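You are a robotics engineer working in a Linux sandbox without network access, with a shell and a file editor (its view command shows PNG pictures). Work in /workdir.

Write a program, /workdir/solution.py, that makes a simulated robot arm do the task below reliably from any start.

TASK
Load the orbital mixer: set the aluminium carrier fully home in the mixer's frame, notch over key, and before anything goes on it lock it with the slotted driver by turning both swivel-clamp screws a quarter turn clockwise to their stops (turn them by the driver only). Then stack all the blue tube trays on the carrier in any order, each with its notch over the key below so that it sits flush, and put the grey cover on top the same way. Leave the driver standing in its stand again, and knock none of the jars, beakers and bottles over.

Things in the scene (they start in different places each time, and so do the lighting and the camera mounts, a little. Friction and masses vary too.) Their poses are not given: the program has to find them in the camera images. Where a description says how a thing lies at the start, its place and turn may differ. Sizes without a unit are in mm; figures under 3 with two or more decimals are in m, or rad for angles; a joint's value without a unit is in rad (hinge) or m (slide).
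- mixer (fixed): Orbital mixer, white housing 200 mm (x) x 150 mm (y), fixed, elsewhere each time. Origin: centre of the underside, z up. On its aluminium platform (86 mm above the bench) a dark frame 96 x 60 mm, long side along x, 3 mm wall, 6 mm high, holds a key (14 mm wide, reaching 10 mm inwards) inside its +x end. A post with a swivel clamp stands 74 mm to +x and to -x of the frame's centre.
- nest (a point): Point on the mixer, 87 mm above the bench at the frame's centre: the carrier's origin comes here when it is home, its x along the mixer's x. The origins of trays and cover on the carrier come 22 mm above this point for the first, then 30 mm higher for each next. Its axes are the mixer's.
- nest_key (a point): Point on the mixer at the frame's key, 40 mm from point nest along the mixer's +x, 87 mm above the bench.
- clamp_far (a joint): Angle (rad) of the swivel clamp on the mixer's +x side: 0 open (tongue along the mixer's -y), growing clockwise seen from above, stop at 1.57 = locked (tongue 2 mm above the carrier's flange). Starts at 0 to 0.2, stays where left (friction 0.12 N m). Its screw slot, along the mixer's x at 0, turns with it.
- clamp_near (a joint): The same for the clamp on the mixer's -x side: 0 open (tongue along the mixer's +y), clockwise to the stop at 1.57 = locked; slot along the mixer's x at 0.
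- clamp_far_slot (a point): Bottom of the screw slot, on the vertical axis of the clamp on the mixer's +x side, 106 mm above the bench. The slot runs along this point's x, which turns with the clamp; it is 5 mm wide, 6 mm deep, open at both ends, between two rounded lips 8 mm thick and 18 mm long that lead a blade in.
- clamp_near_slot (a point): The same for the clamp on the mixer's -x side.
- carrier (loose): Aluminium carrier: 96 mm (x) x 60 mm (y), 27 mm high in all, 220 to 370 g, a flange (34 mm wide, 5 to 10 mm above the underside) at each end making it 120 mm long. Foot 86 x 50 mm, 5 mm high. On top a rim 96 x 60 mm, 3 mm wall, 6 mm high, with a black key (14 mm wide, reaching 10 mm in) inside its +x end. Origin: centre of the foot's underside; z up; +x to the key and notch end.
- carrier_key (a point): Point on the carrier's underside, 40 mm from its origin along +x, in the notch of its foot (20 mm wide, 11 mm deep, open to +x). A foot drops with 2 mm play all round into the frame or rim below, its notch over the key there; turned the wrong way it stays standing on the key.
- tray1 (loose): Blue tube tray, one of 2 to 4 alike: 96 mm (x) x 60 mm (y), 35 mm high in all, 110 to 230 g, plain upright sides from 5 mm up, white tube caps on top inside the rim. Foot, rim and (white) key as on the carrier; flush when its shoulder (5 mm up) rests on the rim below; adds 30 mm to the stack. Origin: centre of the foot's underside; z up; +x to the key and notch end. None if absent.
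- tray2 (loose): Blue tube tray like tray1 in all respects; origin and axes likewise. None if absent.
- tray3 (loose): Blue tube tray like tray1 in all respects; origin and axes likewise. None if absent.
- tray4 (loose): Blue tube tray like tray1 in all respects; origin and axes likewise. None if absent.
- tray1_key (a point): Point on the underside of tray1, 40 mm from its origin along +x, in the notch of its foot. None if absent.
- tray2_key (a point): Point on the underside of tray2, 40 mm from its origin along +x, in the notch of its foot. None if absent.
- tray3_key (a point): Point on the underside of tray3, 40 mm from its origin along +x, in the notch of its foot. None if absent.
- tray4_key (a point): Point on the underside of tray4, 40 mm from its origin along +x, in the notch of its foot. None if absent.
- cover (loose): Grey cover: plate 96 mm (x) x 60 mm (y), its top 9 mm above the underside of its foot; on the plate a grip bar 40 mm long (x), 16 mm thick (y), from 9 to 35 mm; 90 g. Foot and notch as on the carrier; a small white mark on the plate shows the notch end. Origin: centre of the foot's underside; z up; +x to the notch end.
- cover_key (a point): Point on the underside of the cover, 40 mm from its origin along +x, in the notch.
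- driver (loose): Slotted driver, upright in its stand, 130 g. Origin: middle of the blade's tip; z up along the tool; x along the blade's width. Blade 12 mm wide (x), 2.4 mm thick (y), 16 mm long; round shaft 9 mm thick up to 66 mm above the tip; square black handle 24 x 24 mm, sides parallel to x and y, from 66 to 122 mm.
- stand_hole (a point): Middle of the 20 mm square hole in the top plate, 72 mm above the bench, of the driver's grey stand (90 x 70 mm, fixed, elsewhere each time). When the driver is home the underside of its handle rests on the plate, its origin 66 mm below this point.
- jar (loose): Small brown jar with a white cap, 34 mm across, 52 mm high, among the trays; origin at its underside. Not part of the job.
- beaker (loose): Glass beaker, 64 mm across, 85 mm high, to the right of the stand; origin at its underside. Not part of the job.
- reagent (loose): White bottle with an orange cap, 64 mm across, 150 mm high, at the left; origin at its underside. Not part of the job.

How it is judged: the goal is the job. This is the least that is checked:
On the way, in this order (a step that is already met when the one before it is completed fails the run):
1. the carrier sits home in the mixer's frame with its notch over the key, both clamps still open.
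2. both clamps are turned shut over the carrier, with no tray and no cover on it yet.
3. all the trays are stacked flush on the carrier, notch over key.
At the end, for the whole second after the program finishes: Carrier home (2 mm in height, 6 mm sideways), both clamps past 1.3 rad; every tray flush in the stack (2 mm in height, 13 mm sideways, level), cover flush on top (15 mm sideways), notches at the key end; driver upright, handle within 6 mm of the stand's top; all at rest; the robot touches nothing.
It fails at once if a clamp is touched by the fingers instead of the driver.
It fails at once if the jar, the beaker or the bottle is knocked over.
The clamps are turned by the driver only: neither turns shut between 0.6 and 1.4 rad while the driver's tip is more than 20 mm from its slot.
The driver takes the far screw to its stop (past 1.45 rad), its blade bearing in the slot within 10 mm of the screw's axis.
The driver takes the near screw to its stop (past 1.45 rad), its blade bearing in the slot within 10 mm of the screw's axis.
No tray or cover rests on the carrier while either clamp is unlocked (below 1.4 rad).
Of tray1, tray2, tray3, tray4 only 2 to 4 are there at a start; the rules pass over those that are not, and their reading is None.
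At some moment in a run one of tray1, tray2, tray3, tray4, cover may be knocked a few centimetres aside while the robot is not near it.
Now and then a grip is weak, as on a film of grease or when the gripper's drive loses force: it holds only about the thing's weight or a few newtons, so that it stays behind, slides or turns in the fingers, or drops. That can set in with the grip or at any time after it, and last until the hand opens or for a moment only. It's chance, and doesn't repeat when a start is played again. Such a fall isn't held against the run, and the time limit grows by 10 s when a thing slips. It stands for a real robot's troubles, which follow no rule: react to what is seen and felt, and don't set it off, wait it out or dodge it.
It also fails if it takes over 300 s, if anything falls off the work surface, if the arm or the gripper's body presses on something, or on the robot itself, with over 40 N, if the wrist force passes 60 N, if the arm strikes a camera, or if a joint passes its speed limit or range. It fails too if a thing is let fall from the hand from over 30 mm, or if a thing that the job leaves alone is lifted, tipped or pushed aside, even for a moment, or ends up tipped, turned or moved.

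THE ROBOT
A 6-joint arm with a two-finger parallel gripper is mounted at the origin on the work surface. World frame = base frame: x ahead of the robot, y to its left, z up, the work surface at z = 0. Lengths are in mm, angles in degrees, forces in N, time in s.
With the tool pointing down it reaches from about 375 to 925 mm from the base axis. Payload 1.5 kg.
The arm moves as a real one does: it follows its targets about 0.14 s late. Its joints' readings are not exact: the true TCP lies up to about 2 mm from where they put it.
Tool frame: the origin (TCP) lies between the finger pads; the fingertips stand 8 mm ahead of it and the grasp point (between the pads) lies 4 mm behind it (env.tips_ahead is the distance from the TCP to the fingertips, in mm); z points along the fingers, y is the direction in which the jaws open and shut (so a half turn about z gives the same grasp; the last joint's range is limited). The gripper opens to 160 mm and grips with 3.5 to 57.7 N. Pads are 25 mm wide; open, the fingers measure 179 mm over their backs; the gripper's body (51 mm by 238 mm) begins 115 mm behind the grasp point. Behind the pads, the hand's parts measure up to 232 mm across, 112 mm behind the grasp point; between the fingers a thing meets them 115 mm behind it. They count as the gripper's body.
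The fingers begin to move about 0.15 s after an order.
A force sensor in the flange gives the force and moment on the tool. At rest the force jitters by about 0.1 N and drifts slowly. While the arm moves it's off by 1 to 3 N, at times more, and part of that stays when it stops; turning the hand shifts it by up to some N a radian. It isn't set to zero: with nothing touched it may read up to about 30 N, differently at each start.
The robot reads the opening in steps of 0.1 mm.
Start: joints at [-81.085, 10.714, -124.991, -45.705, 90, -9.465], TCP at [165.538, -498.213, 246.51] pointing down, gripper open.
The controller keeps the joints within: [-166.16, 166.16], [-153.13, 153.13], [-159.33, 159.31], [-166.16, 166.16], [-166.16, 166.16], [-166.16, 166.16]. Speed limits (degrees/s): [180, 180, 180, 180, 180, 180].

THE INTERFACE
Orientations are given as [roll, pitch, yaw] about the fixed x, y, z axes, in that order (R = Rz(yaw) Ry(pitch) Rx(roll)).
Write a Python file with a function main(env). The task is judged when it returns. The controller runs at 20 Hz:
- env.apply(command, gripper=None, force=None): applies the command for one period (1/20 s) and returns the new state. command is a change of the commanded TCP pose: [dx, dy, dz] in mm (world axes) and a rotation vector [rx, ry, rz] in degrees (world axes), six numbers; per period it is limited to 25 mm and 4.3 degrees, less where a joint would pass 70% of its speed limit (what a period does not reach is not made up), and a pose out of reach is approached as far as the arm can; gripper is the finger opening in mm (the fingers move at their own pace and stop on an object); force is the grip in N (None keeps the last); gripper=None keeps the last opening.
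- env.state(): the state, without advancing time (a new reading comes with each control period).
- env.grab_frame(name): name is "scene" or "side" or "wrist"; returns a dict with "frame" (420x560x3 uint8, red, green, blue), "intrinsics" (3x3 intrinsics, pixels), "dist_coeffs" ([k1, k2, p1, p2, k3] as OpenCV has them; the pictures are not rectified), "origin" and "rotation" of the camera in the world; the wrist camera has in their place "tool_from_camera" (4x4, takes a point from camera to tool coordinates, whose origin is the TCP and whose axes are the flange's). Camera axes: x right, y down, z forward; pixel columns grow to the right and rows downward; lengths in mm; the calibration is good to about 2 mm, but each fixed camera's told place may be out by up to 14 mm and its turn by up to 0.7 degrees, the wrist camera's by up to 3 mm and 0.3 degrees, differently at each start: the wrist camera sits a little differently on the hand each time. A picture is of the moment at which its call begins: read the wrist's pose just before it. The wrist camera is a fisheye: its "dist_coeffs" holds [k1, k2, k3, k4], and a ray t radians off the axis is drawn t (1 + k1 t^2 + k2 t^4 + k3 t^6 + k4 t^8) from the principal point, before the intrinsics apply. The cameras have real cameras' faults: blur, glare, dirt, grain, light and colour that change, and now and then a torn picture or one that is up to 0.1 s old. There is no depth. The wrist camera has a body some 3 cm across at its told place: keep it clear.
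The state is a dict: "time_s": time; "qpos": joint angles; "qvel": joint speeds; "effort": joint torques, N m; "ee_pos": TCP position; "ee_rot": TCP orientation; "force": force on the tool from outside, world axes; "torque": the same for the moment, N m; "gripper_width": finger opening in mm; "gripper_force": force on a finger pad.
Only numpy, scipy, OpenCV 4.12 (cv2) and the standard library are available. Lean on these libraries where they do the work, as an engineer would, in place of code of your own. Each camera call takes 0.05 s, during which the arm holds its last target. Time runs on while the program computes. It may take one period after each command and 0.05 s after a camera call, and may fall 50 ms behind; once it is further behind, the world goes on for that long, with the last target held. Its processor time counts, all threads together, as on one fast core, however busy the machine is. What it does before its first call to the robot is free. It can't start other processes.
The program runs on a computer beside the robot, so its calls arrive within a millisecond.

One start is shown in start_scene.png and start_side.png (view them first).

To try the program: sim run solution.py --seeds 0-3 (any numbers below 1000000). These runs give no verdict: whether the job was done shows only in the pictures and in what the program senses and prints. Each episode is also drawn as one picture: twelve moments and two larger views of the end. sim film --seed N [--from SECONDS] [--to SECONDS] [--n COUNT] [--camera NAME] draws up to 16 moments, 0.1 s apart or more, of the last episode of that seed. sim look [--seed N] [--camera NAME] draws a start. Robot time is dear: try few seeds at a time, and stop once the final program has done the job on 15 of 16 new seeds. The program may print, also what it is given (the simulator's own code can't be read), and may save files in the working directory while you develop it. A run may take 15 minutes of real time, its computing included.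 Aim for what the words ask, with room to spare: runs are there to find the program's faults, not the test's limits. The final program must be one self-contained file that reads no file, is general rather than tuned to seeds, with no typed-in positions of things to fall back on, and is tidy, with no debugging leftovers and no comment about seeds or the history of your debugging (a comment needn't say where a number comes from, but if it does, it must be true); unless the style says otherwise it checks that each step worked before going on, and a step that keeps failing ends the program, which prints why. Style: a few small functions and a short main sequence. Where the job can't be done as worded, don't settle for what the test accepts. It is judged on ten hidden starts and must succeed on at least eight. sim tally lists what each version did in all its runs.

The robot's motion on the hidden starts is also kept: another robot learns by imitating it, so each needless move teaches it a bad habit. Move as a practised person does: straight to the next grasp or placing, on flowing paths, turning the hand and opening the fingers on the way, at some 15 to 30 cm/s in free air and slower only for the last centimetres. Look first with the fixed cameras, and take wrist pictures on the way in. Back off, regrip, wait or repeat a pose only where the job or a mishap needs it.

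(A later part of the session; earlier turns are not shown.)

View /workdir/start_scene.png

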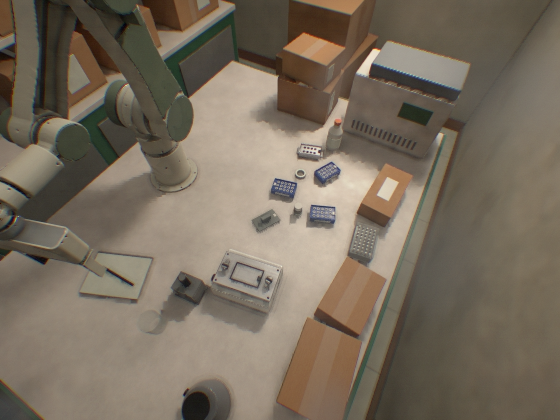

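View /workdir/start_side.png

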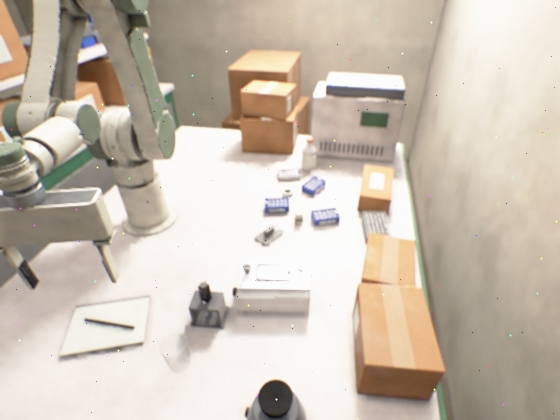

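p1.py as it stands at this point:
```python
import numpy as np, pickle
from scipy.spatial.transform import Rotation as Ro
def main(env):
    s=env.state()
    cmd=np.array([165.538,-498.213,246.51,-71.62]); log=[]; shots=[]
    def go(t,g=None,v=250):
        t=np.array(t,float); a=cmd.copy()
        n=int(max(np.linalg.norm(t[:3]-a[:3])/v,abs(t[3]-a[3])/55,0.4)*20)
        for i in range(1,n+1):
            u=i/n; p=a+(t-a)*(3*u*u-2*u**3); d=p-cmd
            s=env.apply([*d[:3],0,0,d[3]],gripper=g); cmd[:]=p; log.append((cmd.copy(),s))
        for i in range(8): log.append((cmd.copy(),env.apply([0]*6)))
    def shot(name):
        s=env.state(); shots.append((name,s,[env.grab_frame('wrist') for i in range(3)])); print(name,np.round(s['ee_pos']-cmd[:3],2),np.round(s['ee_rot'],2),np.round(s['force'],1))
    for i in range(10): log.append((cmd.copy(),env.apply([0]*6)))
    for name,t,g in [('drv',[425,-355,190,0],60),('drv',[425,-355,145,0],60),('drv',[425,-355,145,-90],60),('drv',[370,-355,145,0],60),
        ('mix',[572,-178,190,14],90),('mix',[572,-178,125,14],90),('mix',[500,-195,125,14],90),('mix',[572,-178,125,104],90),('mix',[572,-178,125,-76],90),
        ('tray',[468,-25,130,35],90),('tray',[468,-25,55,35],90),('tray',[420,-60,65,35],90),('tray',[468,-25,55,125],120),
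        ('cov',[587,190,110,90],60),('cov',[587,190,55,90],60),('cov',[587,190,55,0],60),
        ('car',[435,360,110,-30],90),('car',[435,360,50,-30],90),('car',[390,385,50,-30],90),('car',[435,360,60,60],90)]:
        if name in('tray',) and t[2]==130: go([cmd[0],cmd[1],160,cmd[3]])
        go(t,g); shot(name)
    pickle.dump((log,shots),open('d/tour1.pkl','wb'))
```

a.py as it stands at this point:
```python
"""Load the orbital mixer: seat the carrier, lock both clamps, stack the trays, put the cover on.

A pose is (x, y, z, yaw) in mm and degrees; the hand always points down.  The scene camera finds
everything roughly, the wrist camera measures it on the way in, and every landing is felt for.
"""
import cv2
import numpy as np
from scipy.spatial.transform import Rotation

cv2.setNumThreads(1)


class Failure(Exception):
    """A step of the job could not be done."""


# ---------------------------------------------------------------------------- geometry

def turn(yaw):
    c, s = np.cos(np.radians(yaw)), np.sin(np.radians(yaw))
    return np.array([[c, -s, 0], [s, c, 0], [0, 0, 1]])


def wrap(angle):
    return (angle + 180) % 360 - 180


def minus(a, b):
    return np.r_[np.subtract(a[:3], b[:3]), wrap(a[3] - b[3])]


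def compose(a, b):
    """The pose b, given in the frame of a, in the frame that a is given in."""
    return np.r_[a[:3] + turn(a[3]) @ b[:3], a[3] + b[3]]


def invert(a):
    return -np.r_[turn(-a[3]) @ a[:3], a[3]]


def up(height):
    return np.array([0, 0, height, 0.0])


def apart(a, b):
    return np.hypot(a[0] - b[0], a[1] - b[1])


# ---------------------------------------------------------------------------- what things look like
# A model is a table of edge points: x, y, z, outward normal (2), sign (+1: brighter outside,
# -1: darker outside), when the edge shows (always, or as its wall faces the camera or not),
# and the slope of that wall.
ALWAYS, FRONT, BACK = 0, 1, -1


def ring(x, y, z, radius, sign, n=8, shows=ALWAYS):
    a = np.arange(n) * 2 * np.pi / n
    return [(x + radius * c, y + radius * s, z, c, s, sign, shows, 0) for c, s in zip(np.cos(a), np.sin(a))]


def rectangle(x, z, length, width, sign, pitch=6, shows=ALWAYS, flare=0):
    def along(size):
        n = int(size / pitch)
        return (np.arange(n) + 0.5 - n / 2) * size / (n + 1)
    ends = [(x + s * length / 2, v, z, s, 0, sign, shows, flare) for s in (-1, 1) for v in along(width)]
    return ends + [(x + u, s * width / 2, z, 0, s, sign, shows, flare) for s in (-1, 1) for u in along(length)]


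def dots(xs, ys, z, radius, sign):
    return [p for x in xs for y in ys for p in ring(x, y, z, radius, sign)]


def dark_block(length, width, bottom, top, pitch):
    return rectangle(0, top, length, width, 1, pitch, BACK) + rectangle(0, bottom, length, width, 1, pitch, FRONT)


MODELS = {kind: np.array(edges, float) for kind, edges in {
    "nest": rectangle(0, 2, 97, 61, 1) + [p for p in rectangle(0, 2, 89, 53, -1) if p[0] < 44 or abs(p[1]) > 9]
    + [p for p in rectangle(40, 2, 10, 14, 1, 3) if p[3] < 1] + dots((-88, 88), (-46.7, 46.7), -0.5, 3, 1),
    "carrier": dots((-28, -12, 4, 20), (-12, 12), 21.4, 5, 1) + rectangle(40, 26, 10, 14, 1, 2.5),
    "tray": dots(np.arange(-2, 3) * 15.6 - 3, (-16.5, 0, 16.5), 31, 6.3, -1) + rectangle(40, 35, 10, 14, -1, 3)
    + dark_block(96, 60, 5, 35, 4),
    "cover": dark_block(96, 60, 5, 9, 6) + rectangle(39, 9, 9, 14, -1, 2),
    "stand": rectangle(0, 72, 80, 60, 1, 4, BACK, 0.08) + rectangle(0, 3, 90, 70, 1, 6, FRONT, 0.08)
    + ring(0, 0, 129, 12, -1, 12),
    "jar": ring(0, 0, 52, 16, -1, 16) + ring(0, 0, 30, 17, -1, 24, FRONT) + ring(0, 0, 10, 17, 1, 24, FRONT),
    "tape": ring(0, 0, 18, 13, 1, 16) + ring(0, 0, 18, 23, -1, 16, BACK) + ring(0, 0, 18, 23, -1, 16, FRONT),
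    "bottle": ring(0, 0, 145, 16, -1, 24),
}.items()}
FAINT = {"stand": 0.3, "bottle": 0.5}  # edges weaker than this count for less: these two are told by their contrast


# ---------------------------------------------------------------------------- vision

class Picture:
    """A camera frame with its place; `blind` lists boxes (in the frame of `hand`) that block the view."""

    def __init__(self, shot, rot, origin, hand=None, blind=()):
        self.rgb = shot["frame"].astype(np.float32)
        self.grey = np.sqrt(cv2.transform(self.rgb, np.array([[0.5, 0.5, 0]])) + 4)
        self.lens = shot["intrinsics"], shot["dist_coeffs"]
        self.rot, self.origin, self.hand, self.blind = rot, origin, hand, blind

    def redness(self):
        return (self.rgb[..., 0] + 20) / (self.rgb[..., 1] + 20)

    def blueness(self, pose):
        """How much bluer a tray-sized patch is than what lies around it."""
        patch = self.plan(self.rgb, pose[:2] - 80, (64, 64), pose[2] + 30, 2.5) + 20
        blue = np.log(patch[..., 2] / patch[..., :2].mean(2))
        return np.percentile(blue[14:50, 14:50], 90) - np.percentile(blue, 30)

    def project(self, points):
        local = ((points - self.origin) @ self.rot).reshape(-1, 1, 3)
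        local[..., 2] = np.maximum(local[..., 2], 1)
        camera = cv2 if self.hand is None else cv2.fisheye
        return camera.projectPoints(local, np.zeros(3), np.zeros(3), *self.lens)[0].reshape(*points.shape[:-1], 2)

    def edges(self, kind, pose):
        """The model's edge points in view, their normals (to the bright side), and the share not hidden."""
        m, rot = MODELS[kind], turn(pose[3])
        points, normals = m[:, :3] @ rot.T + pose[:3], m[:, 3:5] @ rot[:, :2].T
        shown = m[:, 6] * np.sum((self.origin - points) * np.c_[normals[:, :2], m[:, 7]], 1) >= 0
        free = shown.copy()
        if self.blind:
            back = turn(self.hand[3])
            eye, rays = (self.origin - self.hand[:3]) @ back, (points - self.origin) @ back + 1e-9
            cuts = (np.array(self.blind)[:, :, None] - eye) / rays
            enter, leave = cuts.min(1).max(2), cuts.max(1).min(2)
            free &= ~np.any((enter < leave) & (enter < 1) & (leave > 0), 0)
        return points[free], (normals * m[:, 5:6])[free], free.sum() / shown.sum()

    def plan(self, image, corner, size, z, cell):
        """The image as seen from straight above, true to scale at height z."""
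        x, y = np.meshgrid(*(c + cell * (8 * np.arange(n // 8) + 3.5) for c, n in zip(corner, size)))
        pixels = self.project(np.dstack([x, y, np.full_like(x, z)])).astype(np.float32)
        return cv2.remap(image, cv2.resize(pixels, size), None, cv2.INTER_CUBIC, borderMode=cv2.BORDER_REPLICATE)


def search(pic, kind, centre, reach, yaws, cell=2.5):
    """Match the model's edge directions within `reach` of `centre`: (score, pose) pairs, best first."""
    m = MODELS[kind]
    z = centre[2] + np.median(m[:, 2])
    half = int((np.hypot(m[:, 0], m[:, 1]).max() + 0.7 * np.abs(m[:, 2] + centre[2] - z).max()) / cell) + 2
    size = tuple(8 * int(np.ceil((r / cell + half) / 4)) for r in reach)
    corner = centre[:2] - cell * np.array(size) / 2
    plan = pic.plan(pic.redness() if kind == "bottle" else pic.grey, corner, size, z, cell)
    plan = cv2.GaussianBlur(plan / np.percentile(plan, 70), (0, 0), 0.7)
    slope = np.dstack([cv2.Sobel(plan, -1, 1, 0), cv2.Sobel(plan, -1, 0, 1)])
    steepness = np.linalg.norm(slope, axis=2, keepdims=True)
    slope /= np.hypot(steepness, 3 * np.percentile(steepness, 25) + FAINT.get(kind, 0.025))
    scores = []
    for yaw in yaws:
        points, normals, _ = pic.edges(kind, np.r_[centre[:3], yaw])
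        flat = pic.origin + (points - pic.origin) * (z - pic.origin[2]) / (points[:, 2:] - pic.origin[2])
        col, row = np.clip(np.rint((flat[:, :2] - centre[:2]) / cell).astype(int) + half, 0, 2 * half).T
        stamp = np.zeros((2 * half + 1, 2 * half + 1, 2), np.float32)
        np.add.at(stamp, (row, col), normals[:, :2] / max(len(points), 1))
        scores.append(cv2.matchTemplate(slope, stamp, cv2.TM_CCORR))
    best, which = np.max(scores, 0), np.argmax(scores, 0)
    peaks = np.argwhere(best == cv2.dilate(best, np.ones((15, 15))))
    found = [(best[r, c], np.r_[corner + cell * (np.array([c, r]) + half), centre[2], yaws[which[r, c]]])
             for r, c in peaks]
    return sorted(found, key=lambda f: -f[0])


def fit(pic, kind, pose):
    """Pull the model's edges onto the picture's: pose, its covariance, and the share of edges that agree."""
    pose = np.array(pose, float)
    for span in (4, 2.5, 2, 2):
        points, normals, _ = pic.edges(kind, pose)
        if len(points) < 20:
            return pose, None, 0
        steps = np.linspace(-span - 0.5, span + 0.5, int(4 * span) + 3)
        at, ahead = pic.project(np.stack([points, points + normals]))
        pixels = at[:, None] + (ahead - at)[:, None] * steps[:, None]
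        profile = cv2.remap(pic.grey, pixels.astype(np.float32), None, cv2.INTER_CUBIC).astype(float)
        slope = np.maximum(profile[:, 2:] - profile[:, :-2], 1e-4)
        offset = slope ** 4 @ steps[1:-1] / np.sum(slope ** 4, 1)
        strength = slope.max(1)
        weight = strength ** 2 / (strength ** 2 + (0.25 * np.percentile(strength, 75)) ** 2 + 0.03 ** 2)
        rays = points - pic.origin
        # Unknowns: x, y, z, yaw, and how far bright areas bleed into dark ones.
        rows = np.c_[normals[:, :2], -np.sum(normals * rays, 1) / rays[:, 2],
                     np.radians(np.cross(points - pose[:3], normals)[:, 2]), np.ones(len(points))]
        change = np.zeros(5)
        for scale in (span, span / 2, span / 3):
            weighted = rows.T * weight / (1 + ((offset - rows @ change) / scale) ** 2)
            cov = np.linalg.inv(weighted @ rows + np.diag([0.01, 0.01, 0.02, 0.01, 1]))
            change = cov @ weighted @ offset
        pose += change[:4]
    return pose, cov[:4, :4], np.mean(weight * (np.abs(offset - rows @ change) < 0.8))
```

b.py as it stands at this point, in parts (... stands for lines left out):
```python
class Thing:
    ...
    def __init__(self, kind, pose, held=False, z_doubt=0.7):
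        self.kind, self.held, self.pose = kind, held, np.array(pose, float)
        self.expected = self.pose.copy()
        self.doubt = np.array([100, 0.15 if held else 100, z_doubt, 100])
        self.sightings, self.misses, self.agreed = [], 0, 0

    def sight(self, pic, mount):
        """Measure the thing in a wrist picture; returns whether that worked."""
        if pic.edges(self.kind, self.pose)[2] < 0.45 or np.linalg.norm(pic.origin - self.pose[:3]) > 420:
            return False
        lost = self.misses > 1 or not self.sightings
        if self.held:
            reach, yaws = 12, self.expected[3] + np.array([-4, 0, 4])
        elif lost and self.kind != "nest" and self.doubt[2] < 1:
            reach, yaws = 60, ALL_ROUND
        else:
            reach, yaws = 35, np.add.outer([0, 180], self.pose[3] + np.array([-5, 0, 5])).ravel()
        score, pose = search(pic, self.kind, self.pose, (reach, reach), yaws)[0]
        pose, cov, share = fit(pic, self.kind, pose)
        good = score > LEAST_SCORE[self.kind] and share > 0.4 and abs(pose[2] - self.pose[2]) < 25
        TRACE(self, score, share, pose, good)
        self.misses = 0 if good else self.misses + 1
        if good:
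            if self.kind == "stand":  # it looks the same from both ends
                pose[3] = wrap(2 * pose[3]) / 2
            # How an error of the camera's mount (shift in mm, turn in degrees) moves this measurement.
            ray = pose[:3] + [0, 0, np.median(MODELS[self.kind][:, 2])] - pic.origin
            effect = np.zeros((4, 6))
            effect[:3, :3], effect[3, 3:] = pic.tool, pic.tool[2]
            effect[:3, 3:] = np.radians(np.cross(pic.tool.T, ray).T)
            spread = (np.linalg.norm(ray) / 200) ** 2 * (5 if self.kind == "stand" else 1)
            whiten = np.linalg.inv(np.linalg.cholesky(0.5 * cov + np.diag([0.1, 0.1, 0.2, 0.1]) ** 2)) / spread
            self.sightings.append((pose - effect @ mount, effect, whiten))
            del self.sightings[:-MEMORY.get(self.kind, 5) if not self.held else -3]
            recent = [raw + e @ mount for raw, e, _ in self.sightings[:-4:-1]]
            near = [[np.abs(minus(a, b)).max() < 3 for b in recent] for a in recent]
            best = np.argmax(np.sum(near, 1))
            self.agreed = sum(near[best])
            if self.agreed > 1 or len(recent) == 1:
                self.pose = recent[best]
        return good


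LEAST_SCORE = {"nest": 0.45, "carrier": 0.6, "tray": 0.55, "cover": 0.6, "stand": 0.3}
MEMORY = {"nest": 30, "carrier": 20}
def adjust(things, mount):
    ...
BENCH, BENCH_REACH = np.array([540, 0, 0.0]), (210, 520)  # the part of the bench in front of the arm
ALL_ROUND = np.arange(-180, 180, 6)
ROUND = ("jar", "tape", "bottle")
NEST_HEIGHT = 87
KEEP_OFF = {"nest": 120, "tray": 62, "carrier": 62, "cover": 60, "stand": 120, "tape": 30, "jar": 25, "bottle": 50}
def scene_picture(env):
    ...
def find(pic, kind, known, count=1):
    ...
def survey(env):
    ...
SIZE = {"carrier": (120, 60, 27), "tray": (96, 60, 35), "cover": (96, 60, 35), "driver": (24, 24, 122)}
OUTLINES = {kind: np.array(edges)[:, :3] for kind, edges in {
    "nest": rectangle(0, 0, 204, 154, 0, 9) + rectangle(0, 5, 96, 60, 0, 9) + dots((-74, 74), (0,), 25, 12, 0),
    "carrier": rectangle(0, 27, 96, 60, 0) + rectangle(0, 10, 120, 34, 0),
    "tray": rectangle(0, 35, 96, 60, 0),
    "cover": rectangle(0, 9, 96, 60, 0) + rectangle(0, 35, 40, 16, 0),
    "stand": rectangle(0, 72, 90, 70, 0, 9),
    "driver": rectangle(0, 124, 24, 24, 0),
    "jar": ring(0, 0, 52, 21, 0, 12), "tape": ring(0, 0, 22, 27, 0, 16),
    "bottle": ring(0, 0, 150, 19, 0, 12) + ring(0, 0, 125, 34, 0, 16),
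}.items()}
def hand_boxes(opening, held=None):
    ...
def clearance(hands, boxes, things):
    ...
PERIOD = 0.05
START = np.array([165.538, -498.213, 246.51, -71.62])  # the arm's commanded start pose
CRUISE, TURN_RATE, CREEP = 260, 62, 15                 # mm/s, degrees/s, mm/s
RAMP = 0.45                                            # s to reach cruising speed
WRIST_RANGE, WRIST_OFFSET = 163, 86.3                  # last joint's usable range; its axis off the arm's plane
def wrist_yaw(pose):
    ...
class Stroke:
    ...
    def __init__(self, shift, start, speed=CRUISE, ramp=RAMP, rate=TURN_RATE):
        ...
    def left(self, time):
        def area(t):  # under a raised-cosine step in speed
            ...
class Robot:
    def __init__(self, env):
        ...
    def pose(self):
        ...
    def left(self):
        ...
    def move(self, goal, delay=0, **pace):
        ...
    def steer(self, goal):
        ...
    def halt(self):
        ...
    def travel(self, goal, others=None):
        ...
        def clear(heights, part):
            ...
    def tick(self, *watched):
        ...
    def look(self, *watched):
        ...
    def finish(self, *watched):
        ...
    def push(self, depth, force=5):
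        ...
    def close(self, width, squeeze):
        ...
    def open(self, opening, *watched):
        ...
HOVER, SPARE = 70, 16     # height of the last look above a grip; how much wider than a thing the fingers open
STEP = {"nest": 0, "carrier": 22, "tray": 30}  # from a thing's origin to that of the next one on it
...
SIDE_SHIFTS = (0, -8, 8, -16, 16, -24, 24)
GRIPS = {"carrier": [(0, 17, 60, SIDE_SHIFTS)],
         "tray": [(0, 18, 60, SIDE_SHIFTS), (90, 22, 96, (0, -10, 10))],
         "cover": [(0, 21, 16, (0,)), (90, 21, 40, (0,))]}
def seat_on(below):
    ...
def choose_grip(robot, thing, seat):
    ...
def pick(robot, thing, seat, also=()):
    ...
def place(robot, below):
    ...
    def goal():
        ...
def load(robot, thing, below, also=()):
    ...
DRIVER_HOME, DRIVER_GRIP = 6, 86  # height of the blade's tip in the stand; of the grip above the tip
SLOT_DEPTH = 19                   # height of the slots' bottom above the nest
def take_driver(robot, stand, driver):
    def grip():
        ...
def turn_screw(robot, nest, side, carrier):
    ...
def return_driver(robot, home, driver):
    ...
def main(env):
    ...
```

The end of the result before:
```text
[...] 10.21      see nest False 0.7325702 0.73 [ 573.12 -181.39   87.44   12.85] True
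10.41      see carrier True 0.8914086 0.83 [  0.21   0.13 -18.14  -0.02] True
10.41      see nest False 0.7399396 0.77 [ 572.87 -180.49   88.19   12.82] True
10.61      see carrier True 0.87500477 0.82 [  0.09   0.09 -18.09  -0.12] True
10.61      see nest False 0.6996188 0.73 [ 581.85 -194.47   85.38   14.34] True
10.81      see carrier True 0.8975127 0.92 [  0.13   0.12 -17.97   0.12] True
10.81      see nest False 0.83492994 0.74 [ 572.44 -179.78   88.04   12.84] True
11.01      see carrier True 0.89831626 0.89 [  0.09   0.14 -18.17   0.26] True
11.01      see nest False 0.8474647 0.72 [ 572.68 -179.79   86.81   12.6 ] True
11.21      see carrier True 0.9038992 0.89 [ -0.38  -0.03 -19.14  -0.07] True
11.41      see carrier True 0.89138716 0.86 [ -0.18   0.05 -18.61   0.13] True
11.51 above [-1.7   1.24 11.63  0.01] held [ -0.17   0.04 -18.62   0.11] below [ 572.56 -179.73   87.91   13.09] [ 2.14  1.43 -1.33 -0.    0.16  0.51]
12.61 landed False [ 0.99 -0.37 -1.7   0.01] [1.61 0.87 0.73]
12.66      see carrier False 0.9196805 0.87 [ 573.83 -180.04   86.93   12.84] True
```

```bash
cd /workdir; cat > t4.py <<'E'
exec(open('a.py').read())
import pickle
np.set_printoptions(precision=2,suppress=True,linewidth=200)
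log,shots=pickle.load(open('d/tour1.pkl','rb'))
mount=np.array([-0.36,1.39,0.04,-0.12,0.12,0.61])
def P(i):
    n,s,f=shots[i]; tool=Rotation.from_euler('xyz',s['ee_rot'],degrees=True).as_matrix(); told=f[0]['tool_from_camera']
    g=s['gripper_width']/2
    return Picture(dict(f[0],frame=np.mean([x['frame'] for x in f],0)),tool@Rotation.from_rotvec(mount[3:],degrees=True).as_matrix()@told[:3,:3],s['ee_pos']+tool@(told[:3,3]+mount[:3]),np.r_[s['ee_pos'],s['ee_rot'][2]],
      [[(-15, g-1, -8), (15, g + 13, 119)], [(-15, -g - 13, -8), (15, -g+1, 119)],[(-27, -119, 116), (27, 119, 185)]])
def offs(pic,pose,edges):
    MODELS['x']=np.array(edges,float); out=[]
    pts,nr,_=pic.edges('x',pose)
    if not len(pts): return np.full(4,np.nan)
    steps=np.linspace(-3.5,3.5,15); at,ah=pic.project(np.stack([pts,pts+nr]))
    pr=cv2.remap(pic.grey,(at[:,None]+(ah-at)[:,None]*steps[:,None]).astype(np.float32),None,cv2.INTER_CUBIC); sl=np.maximum(pr[:,2:]-pr[:,:-2],1e-4).astype(float)
    o=sl**4@steps[1:-1]/(sl**4).sum(1)*edges[0][5]; n=nr@turn(pose[3])*edges[0][5]
    return np.array([np.median(o[n[:,:2]@d>.9]) if (n[:,:2]@d>.9).any() else np.nan for d in([-1,0],[1,0],[0,-1],[0,1])])
T=compose(np.array([454.6,-22.65,0,223.35]),np.array([3,0,0,0])); C=compose(np.array([419.16,375.1,0,-30.42]),np.array([4,0,0,0])); N=np.array([569.89,-180.7,87,12.9])
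for kind,pose,ids,parts in [('tray',T,[9,10,11,12],dict(caps=dots(np.arange(-2, 3) * 15.6 - 3, (-16.5, 0, 16.5), 31, 6.3, -1),key=rectangle(40,35,10,14,-1,3),out=dark_block(96,60,5,35,4))),
  ('carrier',C,[16,17,18,19],dict(holes=dots((-28, -12, 4, 20), (-12, 12), 21.4, 5, 1),key=rectangle(40,26,10,14,1,2.5))),
  ('nest',N,[4,5,6,7,8],dict(out=rectangle(0,2,97,61,1),inn=rectangle(0,2,89,53,-1),key=rectangle(40,2,10,14,1,3))),
  ('cover',np.array([570,210,0,90.5]),[13,14,15],dict(out=dark_block(96,60,5,9,6),mark=rectangle(39,9,9,14,-1,2))),
  ('stand',np.array([435.5,-363,0,-1.5]),[0,1,2,3],dict(top=rectangle(0,72,80,60,1,4,BACK,.08),base=rectangle(0,3,90,70,1,6,FRONT,.08),cap=ring(0,0,129,12,-1,12)))]:
    for i in ids:
        pic=P(i); f=fit(pic,kind,fit(pic,kind,pose)[0])
        print(kind,i,compose(invert(pose),f[0]),'%.2f'%f[2],{k:offs(pic,pose,e) for k,e in parts.items()})
E
python3 t4.py | sed 's/array//g'
```

```text
tray 9 [ 0.79  0.3  -2.53 -0.4 ] 0.57 {'caps': ([-1.07, -0.91, -0.13, -0.44]), 'key': ([-0.72, -1.87,  0.84,  1.24]), 'out': ([-0.35, -0.85, -1.59, -0.85])}
tray 10 [-0.1   0.42  0.17 -0.4 ] 0.63 {'caps': ([-0.32, -0.05, -0.16,  0.48]), 'key': ([-0.39,   nan,  1.03,  0.86]), 'out': ([ 0.96,   nan, -1.69, -0.95])}
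tray 11 [-0.2   0.23 -2.56 -0.04] 0.71 {'caps': ([-0.13, -0.51, -0.13,  0.14]), 'key': ([ 0.1 , -2.48,  0.47,  0.92]), 'out': ([-0.3 , -1.46, -1.58, -0.9 ])}
tray 12 [-0.13  0.82 -2.2  -0.26] 0.65 {'caps': ([ 0.05, -0.52, -0.05,  0.45]), 'key': ([-0.43, -0.91,  1.73,  0.88]), 'out': ([-0.58, -1.17, -2.39, -1.26])}
carrier 16 [-2.43 -0.06 -6.56 -0.49] 0.73 {'holes': ([-1.55, -1.47, -1.25, -1.22]), 'key': ([ 0.13, -2.36,  0.05, -0.31])}
carrier 17 [-2.08  0.07 -4.54 -0.5 ] 0.79 {'holes': ([-1.41, -1.51, -1.09, -0.91]), 'key': ([ 0.28, -2.56, -0.18,  0.1 ])}
carrier 18 [-0.34  0.06 -1.39 -0.05] 0.84 {'holes': ([-0.37, -0.49, -0.31, -0.03]), 'key': ([-0.2 , -2.58, -0.27,  0.17])}
carrier 19 [-0.38 -1.1  -3.65  0.49] 0.79 {'holes': ([-0.19, -0.26,  0.22, -0.31]), 'key': ([ 0.46, -2.36, -0.12,  0.46])}
nest 4 [-0.19 -0.85  0.31 -0.17] 0.76 {'out': ([1.48, 1.21, 1.89, 0.08]), 'inn': ([-1.18, -1.59, -0.95, -1.99]), 'key': ([-0.57,  2.66,  0.69, -0.18])}
nest 5 [ 0.56 -0.95 -0.07  0.14] 0.69 {'out': ([ 1.22,  1.26,  1.82, -0.11]), 'inn': ([-1.45, -2.24, -0.51, -2.02]), 'key': ([-0.37,  2.24,  0.09,  1.34])}
nest 6 [ 0.19 -0.38 -1.3   0.05] 0.76 {'out': ([0.79, 0.71, 0.64, 0.16]), 'inn': ([-1.37, -1.07, -0.93, -1.87]), 'key': ([-0.5 ,  2.55,  0.44,  0.16])}
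nest 7 [ 0.03 -0.47 -0.77 -0.21] 0.78 {'out': ([-0.16,  0.37,  0.75,  0.07]), 'inn': ([ 0.04, -0.94, -1.08, -1.59]), 'key': ([-0.23,  2.49,  1.03,  0.21])}
nest 8 [-0.01 -0.58 -0.95  0.11] 0.77 {'out': ([ 1.07,  0.61,  1.7 , -0.03]), 'inn': ([-0.72, -1.61, -0.59, -1.94]), 'key': ([-0.44,  1.9 ,  1.28,  0.41])}
cover 13 [ 0.   -3.91  3.74  3.03] 0.75 {'out': ([ 0.67,  0.18,  2.65, -1.27]), 'mark': ([ 0.49, -0.13,  0.9 , -0.28])}
cover 14 [ 0.07 -3.62  1.05  2.37] 0.65 {'out': ([ 0.4 ,  0.29,  0.  , -1.42]), 'mark': ([ 0.37, -0.24,  1.39, -0.52])}
cover 15 [-1.17 -5.34  1.15  1.18] 0.78 {'out': ([ 1.92,  0.  ,  0.  , -1.49]), 'mark': ([  nan, -1.32,  1.28,   nan])}
stand 0 [ -2.2    1.35 -13.06  -0.51] 0.80 {'top': ([-0.54,   nan, -1.6 ,   nan]), 'base': ([ nan, 0.11,  nan, 0.92]), 'cap': ([-0.6 , -1.42, -2.69, -2.6 ])}
stand 1 [-1.44  1.62 -4.41 -0.17] 0.77 {'top': ([ 0.35,   nan, -1.56,   nan]), 'base': ([ nan, 0.05,  nan, 1.14]), 'cap': ([-0.01, -1.39, -3.  , -1.23])}
stand 2 [ -0.3    5.13 -17.78   0.23] 0.84 {'top': ([ 0.14, -1.32,   nan,  0.21]), 'base': ([  nan,   nan, -1.19,   nan]), 'cap': ([-2.69, -3.  , -1.44, -0.  ])}
stand 3 [-0.88  1.74 -9.65  0.3 ] 0.83 {'top': ([-0.05, -0.96, -1.84,   nan]), 'base': ([ nan,  nan,  nan, 1.34]), 'cap': ([-1.89, -2.39, -2.6 , -2.51])}
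```

```bash
cd /workdir; python3 - <<'E'
s=open('a.py').read()
i=s.index('MODELS = {'); j=s.index('FAINT =')
s=s[:i]+'''def model(*parts):
    return np.array([(*edge, i) for i, part in enumerate(parts) for edge in part], float)


MODELS = {
    "nest": model(rectangle(0, 2, 98, 62, 1) + [p for p in rectangle(0, 2, 88, 52, -1) if p[0] < 43 or abs(p[1]) > 9],
                  [p for p in rectangle(39.7, 2, 10, 15, 1, 3) if p[3] < 1],
                  dots((-88, 88), (-46.7, 46.7), -0.5, 3, 1)),
    "carrier": model(dots((-28, -12, 4, 20), (-12, 12), 21.4, 4.5, 1), rectangle(38.7, 26, 7.6, 14, 1, 2.5)),
    "tray": model(dots(np.arange(-2, 3) * 15.6 - 3, (-16.5, 0, 16.5), 31, 6.2, -1),
                  rectangle(39.4, 35, 9, 15, -1, 3), dark_block(95, 58, 5, 35, 4)),
    "cover": model(dark_block(96, 60, 5, 9, 6), rectangle(39, 9, 9, 14, -1, 2)),
    "stand": model(rectangle(0, 72, 79, 58, 1, 4, BACK, 0.08) + rectangle(0, 3, 90, 70, 1, 6, FRONT, 0.08),
                   ring(0, 0, 129, 10.5, -1, 12)),
    "jar": model(ring(0, 0, 52, 16, -1, 16), ring(0, 0, 30, 17, -1, 24, FRONT), ring(0, 0, 10, 17, 1, 24, FRONT)),
    "tape": model(ring(0, 0, 18, 13, 1, 16), ring(0, 0, 18, 23, -1, 16)),
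    "bottle": model(ring(0, 0, 145, 16, -1, 24)),
}
'''+s[j:]
s=s.replace("# and the slope of that wall.","# the slope of that wall, and the part it belongs to.")
s=s.replace('''their normals (to the bright side), and the share not hidden."""''','''their normals (to the bright side) and parts; the share not hidden."""''')
s=s.replace("(normals * m[:, 5:6])[free], free.sum()","(normals * m[:, 5:6])[free], m[free, 8], free.sum()")
s=s.replace("points, normals, _ = pic.edges(kind, np.r_","points, normals, *_ = pic.edges(kind, np.r_").replace("points, normals, _ = pic.edges(kind, pose)","points, normals, parts, _ = pic.edges(kind, pose)")
s=s.replace("and how far bright areas bleed into dark ones.","and for each part how far bright bleeds into dark.").replace("np.ones(len(points))]","parts[:, None] == np.arange(3)]").replace("np.zeros(5)","np.zeros(7)").replace("[0.01, 0.01, 0.02, 0.01, 1]","[0.01, 0.01, 0.02, 0.01, 0.5, 0.5, 0.5]")
open('a.py','w').write(s)
s=open('b.py').read()
s=s.replace("self.pose)[2] < 0.45","self.pose)[3] < 0.45").replace("z_doubt, 100])","z_doubt, 100.0])")
open('b.py','w').write(s)
s=open('t4.py').read()
s=s.replace("MODELS['x']=np.array(edges,float)","MODELS['x']=model(edges)").replace("pts,nr,_=","pts,nr,*_=").replace("[570,210,0,90.5]","[573.8,210,0,92.5]").replace(",{k:offs(pic,pose,e) for k,e in parts.items()}",",np.sqrt(np.diag(f[1]))")
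open('t4.py','w').write(s)
E
python3 t4.py
```

```text
tray 9 [-0.85  0.45  2.95 -0.18] 0.60 [0.42 0.28 1.56 0.27]
tray 10 [-1.15  0.54  2.93 -0.34] 0.69 [0.43 0.27 1.22 0.25]
tray 11 [-0.53  0.25  1.22  0.06] 0.77 [0.18 0.13 1.17 0.23]
tray 12 [-0.48 -0.38  2.34 -0.34] 0.73 [0.17 0.3  1.01 0.24]
carrier 16 [-0.24 -0.2  -0.77 -0.37] 0.80 [0.54 0.38 1.98 0.47]
carrier 17 [-0.43  0.06 -1.01 -0.19] 0.86 [0.52 0.36 1.53 0.44]
carrier 18 [-0.08  0.04 -0.36 -0.04] 0.91 [0.24 0.23 1.46 0.43]
carrier 19 [-0.14 -0.51 -1.59  0.5 ] 0.87 [0.32 0.4  1.5  0.44]
nest 4 [-0.36 -0.72 -0.59 -0.11] 0.81 [0.24 0.15 0.7  0.16]
nest 5 [ 0.27 -1.02 -0.44  0.34] 0.78 [0.24 0.16 0.61 0.19]
nest 6 [ 0.17 -0.42 -1.39 -0.01] 0.85 [0.16 0.14 0.53 0.15]
nest 7 [ 0.04 -0.52 -0.98 -0.07] 0.81 [0.23 0.26 0.69 0.22]
nest 8 [-0.11 -0.45 -1.35 -0.02] 0.83 [0.22 0.23 0.65 0.21]
cover 13 [-0.74  0.71 -5.06  0.83] 0.80 [0.23 0.38 2.51 0.4 ]
cover 14 [-0.58  0.21 -4.89  0.74] 0.74 [0.28 0.37 2.09 0.5 ]
cover 15 [-0.94 -0.21 -2.84 -0.88] 0.77 [1.42 0.37 3.87 0.47]
stand 0 [-1.03  1.06 -6.08 -0.79] 0.82 [0.86 0.21 4.24 0.4 ]
stand 1 [-0.08  1.24  1.79 -0.32] 0.79 [0.87 0.22 3.69 0.42]
stand 2 [-0.58  3.63 -9.5  -0.68] 0.79 [0.28 1.19 5.14 0.47]
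stand 3 [-0.43  1.38 -1.38  0.16] 0.80 [0.24 0.22 4.5  0.4 ]
```

```bash
cd /workdir; cat > trk.py <<'E'
import pickle,sys,numpy as np
np.set_printoptions(precision=2, suppress=True, linewidth=250)
r=pickle.load(open('d/r%s.pkl'%sys.argv[1],'rb')); t0,t1=map(float,sys.argv[2:4])
c=np.array([165.538, -498.213, 246.51, -71.62])
for d,g,f,s in r['states']:
    c=c+np.array(d)[[0,1,2,5]]
    if t0<=s['time_s']<=t1: print('%.2f'%s['time_s'],c,s['ee_pos']-c[:3],s['ee_rot'][:2],s['force'],s['torque'],'%.1f %.1f'%(s['gripper_width'],s['gripper_force']))
E
python3 trk.py 1 7.3 8.8;echo; python3 trk.py 1 10.7 13
```

```text
7.31 [424.83 373.7   70.85 -30.47] [-0.75  0.32 12.92] [179.88   0.08] [ 1.91 -2.52 -1.56] [0.07 0.01 0.  ] 76.0 0.0
7.41 [424.91 373.58  60.67 -30.36] [ 0.89  1.41 16.45] [-179.81   -0.08] [ 2.64 -2.4  -1.47] [ 0.1  -0.05 -0.01] 76.0 0.0
7.46 [424.93 373.53  53.25 -30.3 ] [ 0.14  0.79 18.89] [-179.94   -0.05] [ 1.51 -3.97 -1.38] [-0.12  0.15  0.  ] 76.0 0.0
7.51 [424.94 373.51  42.12 -30.23] [ 1.43  2.04 25.13] [-179.69   -0.14] [ 2.9  -2.16  0.46] [ 0.13 -0.06  0.  ] 76.0 0.0
7.61 [424.93 373.51  32.13 -30.19] [ 0.33  0.96 18.26] [-179.94   -0.02] [ 2.84 -1.74 -4.25] [ 0.1  -0.04 -0.  ] 76.0 0.0
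7.66 [424.93 373.51  26.71 -30.17] [-1.19 -0.18 16.24] [179.81   0.08] [ 0.22 -4.89 -2.8 ] [-0.13  0.14  0.  ] 76.0 0.0
7.71 [424.93 373.51  20.92 -30.16] [-0.13  0.9  16.48] [-179.97    0.  ] [ 3.2  -1.63 -0.95] [ 0.12 -0.04  0.  ] 76.0 0.0
7.81 [424.93 373.51  17.94 -30.16] [-0.53  0.22  6.92] [179.88   0.06] [ 2.44 -1.62 -2.42] [ 0.05 -0.03  0.  ] 76.0 0.0
7.86 [424.93 373.51  17.18 -30.16] [-1.36 -0.28  3.72] [179.76   0.12] [ 1.45 -2.8  -3.67] [-0.03  0.07 -0.  ] 76.0 0.0
7.91 [424.93 373.51  17.   -30.16] [-0.8   0.14  2.1 ] [179.88   0.07] [ 2.49 -2.42 -2.09] [0.05 0.01 0.01] 76.0 0.0
8.01 [424.93 373.51  17.   -30.16] [-0.03  0.36  0.71] [180.  -0.] [ 2.38 -2.44 -1.99] [0.03 0.01 0.01] 76.0 0.0
8.06 [424.93 373.51  17.   -30.16] [0.24 0.48 0.82] [-179.95   -0.03] [ 2.06 -2.17 -1.76] [ 0.01  0.02 -0.  ] 76.0 0.0
8.11 [424.93 373.51  17.   -30.16] [0.5  0.57 1.03] [-179.9    -0.05] [ 2.49 -2.56 -1.76] [ 0.02  0.01 -0.  ] 76.0 0.0
8.16 [424.93 373.51  17.   -30.16] [0.59 0.57 1.07] [-179.89   -0.06] [ 2.7  -2.36 -1.91] [ 0.02  0.02 -0.01] 76.0 0.0
8.21 [424.93 373.51  17.   -30.16] [0.56 0.5  1.02] [-179.9    -0.05] [ 2.32 -2.46 -2.16] [ 0.01  0.01 -0.  ] 71.6 0.0
8.26 [424.93 373.51  17.   -30.16] [0.61 0.36 0.96] [-179.92   -0.07] [ 2.3  -3.18 -1.96] [-0.12  0.08  0.01] 63.4 0.3
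8.31 [424.93 373.51  17.   -30.16] [0.58 0.44 0.88] [-179.9    -0.05] [ 2.13 -2.26 -1.28] [ 0.01  0.08 -0.02] 59.9 22.0
8.36 [424.93 373.51  17.   -30.16] [0.62 0.43 0.88] [-179.9    -0.06] [ 1.96 -3.04  0.37] [-0.11  0.2  -0.01] 59.9 22.0
8.41 [424.93 373.51  17.44 -30.16] [0.65 0.44 0.43] [-179.89   -0.06] [ 1.62 -2.94  0.97] [-0.17  0.29 -0.01] 59.9 22.0
8.51 [424.92 373.44  20.37 -30.16] [ 0.69  0.52 -2.5 ] [-179.89   -0.06] [ 1.74 -2.96  0.88] [-0.11  0.23 -0.  ] 59.9 22.0
8.56 [424.9  373.24  24.66 -30.15] [ 0.63  0.66 -6.78] [-179.92   -0.04] [ 2.93 -1.96 -2.01] [ 0.1  -0.09  0.  ] 59.9 22.0
8.61 [424.85 372.7   35.25 -30.12] [ -0.35   0.27 -17.08] [179.85   0.06] [ 2.75 -1.72 -5.98] [ 0.03 -0.03 -0.01] 59.9 22.0
8.71 [424.83 372.03  50.53 -30.08] [ -2.03  -0.62 -24.01] [179.6    0.18] [ 1.09 -4.24 -6.02] [-0.14  0.18  0.  ] 59.9 22.0
8.76 [425.05 370.96  62.63 -29.99] [ -0.8    1.55 -28.72] [179.88   0.1 ] [ 4.79 -0.36 -5.29] [ 0.31 -0.19  0.  ] 59.9 22.0

10.71 [547.49 -86.15 146.8    5.74] [-9.69 32.2   1.27] [179.9   -0.03] [ 3.03 -3.53 -3.17] [-0.32 -0.08 -0.01] 59.9 22.0
10.76 [550.84 -98.72 146.8    6.75] [-9.96 34.27  1.55] [179.93  -0.09] [ 0.99  1.41 -4.81] [0.01 0.06 0.01] 59.9 22.0
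10.81 [ 555.88 -117.56  146.8     8.28] [-12.05  42.65   1.14] [-179.88   -0.06] [ 0.96  4.65 -5.01] [0.37 0.02 0.01] 59.9 22.0
10.91 [ 560.89 -136.26  146.8     9.79] [-9.93 32.2   1.02] [179.92   0.01] [ 3.69 -1.74 -3.69] [-0.32 -0.1   0.  ] 59.9 22.0
10.96 [ 564.   -147.9   146.8    10.71] [-9.95 33.18  1.35] [179.92  -0.04] [ 1.31  0.89 -1.64] [-0.03  0.09  0.01] 59.9 22.0
11.01 [ 567.92 -162.54  146.8    11.83] [-10.74  37.68   0.9 ] [-179.88   -0.04] [ 1.7   3.06 -4.61] [ 0.34 -0.04  0.03] 59.9 22.0
11.11 [ 570.61 -172.63  146.04   12.58] [-7.19 21.09  1.57] [179.91   0.04] [ 2.42 -2.75 -3.85] [-0.34 -0.09  0.02] 59.9 22.0
11.16 [ 571.69 -176.68  143.5    12.86] [-5.75 16.68  4.45] [179.88  -0.04] [ 1.76 -0.98 -4.48] [-0.16  0.04  0.02] 59.9 22.0
11.21 [ 572.41 -179.41  135.74   13.03] [-4.23 13.15 11.69] [179.94  -0.1 ] [ 2.3   1.3  -3.25] [ 0.07 -0.04  0.02] 59.9 22.0
11.31 [ 572.52 -179.8   125.76   13.01] [-1.41  2.82 16.33] [179.85  -0.13] [ 2.98  0.08 -2.86] [-0.18 -0.15  0.01] 59.9 22.0
11.36 [ 572.53 -179.79  120.13   12.99] [-1.72  1.52 16.81] [179.95   0.01] [ 1.17  0.6  -3.96] [-0.05  0.18  0.01] 59.9 22.0
11.41 [ 572.57 -179.78  115.53   12.98] [-0.49  1.   15.87] [179.95  -0.08] [ 3.17  0.76 -4.48] [-0.01 -0.07  0.01] 59.9 22.0
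11.51 [ 572.61 -179.77  114.8    12.98] [-1.58  1.28  3.36] [-179.81    0.21] [ 2.66 -0.27 -6.65] [ 0.   -0.02  0.01] 59.9 22.0
11.56 [ 572.64 -179.76  114.66   12.98] [-2.82  1.93 -0.72] [-179.66    0.41] [ 0.93  0.8  -6.59] [0.05 0.14 0.02] 59.9 22.0
11.61 [ 572.67 -179.75  114.05   12.98] [-2.31  1.76 -1.02] [-179.71    0.34] [ 1.05  0.99 -5.73] [0.05 0.05 0.01] 59.9 22.0
11.66 [ 572.69 -179.74  113.3    12.98] [-0.99  1.02  0.59] [-179.88    0.13] [ 1.91 -0.08 -4.12] [-0.01 -0.02  0.02] 59.9 22.0
11.71 [ 572.72 -179.73  112.55   12.98] [-0.23  0.67  1.94] [-179.99   -0.01] [ 1.84  0.22 -4.09] [-0.    0.01  0.01] 59.9 22.0
11.76 [ 572.73 -179.73  111.8    12.98] [0.01 0.65 2.46] [179.99  -0.05] [ 2.07  0.74 -4.23] [0.03 0.03 0.02] 59.9 22.0
11.81 [ 572.73 -179.73  111.05   12.98] [-0.    0.55  2.59] [179.98  -0.04] [ 1.48  0.74 -4.55] [-0.    0.05  0.01] 59.9 22.0
11.86 [ 572.73 -179.73  110.3    12.98] [0.08 0.49 2.56] [179.99  -0.04] [ 1.49  0.62 -4.03] [0.02 0.02 0.01] 59.9 22.0
11.91 [ 572.73 -179.73  109.55   12.98] [0.11 0.41 2.48] [179.99  -0.04] [ 1.65  0.79 -3.97] [0.02 0.03 0.02] 59.9 22.0
11.96 [ 572.73 -179.73  108.8    12.98] [0.14 0.29 2.37] [179.99  -0.03] [ 2.09  0.38 -4.01] [0.   0.03 0.01] 59.9 22.0
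12.01 [ 572.73 -179.73  108.05   12.98] [0.19 0.18 2.3 ] [179.99  -0.03] [ 2.34  0.06 -4.29] [0.01 0.03 0.01] 59.9 22.0
12.06 [ 572.73 -179.73  107.3    12.98] [0.27 0.09 2.28] [179.99  -0.04] [ 2.    0.66 -4.08] [0.02 0.03 0.01] 59.9 22.0
12.11 [ 572.73 -179.73  106.55   12.98] [ 0.35 -0.    2.28] [179.99  -0.04] [ 1.88  0.51 -4.49] [0.01 0.03 0.01] 59.9 22.0
12.16 [ 572.73 -179.73  105.8    12.98] [ 0.45 -0.08  2.31] [179.98  -0.05] [ 2.04  0.76 -4.26] [0.02 0.02 0.02] 59.9 22.0
12.21 [ 572.73 -179.73  105.05   12.98] [ 0.54 -0.18  2.35] [179.97  -0.05] [ 1.84  0.84 -3.85] [0.01 0.03 0.02] 59.9 22.0
12.26 [ 572.73 -179.73  104.3    12.98] [ 0.61 -0.24  2.39] [179.96  -0.06] [ 1.92  1.11 -3.92] [-0.01  0.01  0.02] 59.9 22.0
12.31 [ 572.73 -179.73  103.84   12.98] [ 0.53 -0.23  2.05] [179.97  -0.05] [ 2.07  0.71 -3.99] [0.01 0.   0.01] 59.9 22.0
12.36 [ 572.73 -179.73  103.8    12.98] [ 0.35 -0.14  1.22] [179.98  -0.03] [ 2.05  0.67 -4.14] [0.01 0.02 0.01] 59.9 22.0
12.41 [ 572.73 -179.73  103.8    12.98] [ 0.64 -0.23  1.02] [179.96  -0.08] [ 0.8   0.66 -1.13] [0.2  0.27 0.02] 59.9 22.0
12.46 [ 572.73 -179.73  103.8    12.98] [ 0.93 -0.36  1.04] [179.92  -0.13] [1.17 0.76 0.06] [0.16 0.22 0.02] 59.9 22.0
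12.51 [ 572.73 -179.73  103.8    12.98] [ 0.98 -0.38  1.04] [179.92  -0.14] [0.97 0.96 0.8 ] [0.21 0.27 0.02] 59.9 22.0
12.56 [ 572.73 -179.73  103.8    12.98] [ 0.99 -0.38  1.04] [179.91  -0.14] [1.52 0.8  0.47] [0.16 0.18 0.03] 59.9 22.0
12.61 [ 572.73 -179.73  103.8    12.98] [ 0.99 -0.37  1.04] [179.91  -0.14] [1.61 0.87 0.73] [0.15 0.12 0.02] 59.9 22.0
12.66 [ 572.73 -179.73  103.8    12.98] [ 0.98 -0.38  1.03] [179.91  -0.14] [1.49 0.7  1.04] [0.15 0.11 0.03] 59.9 22.0
```

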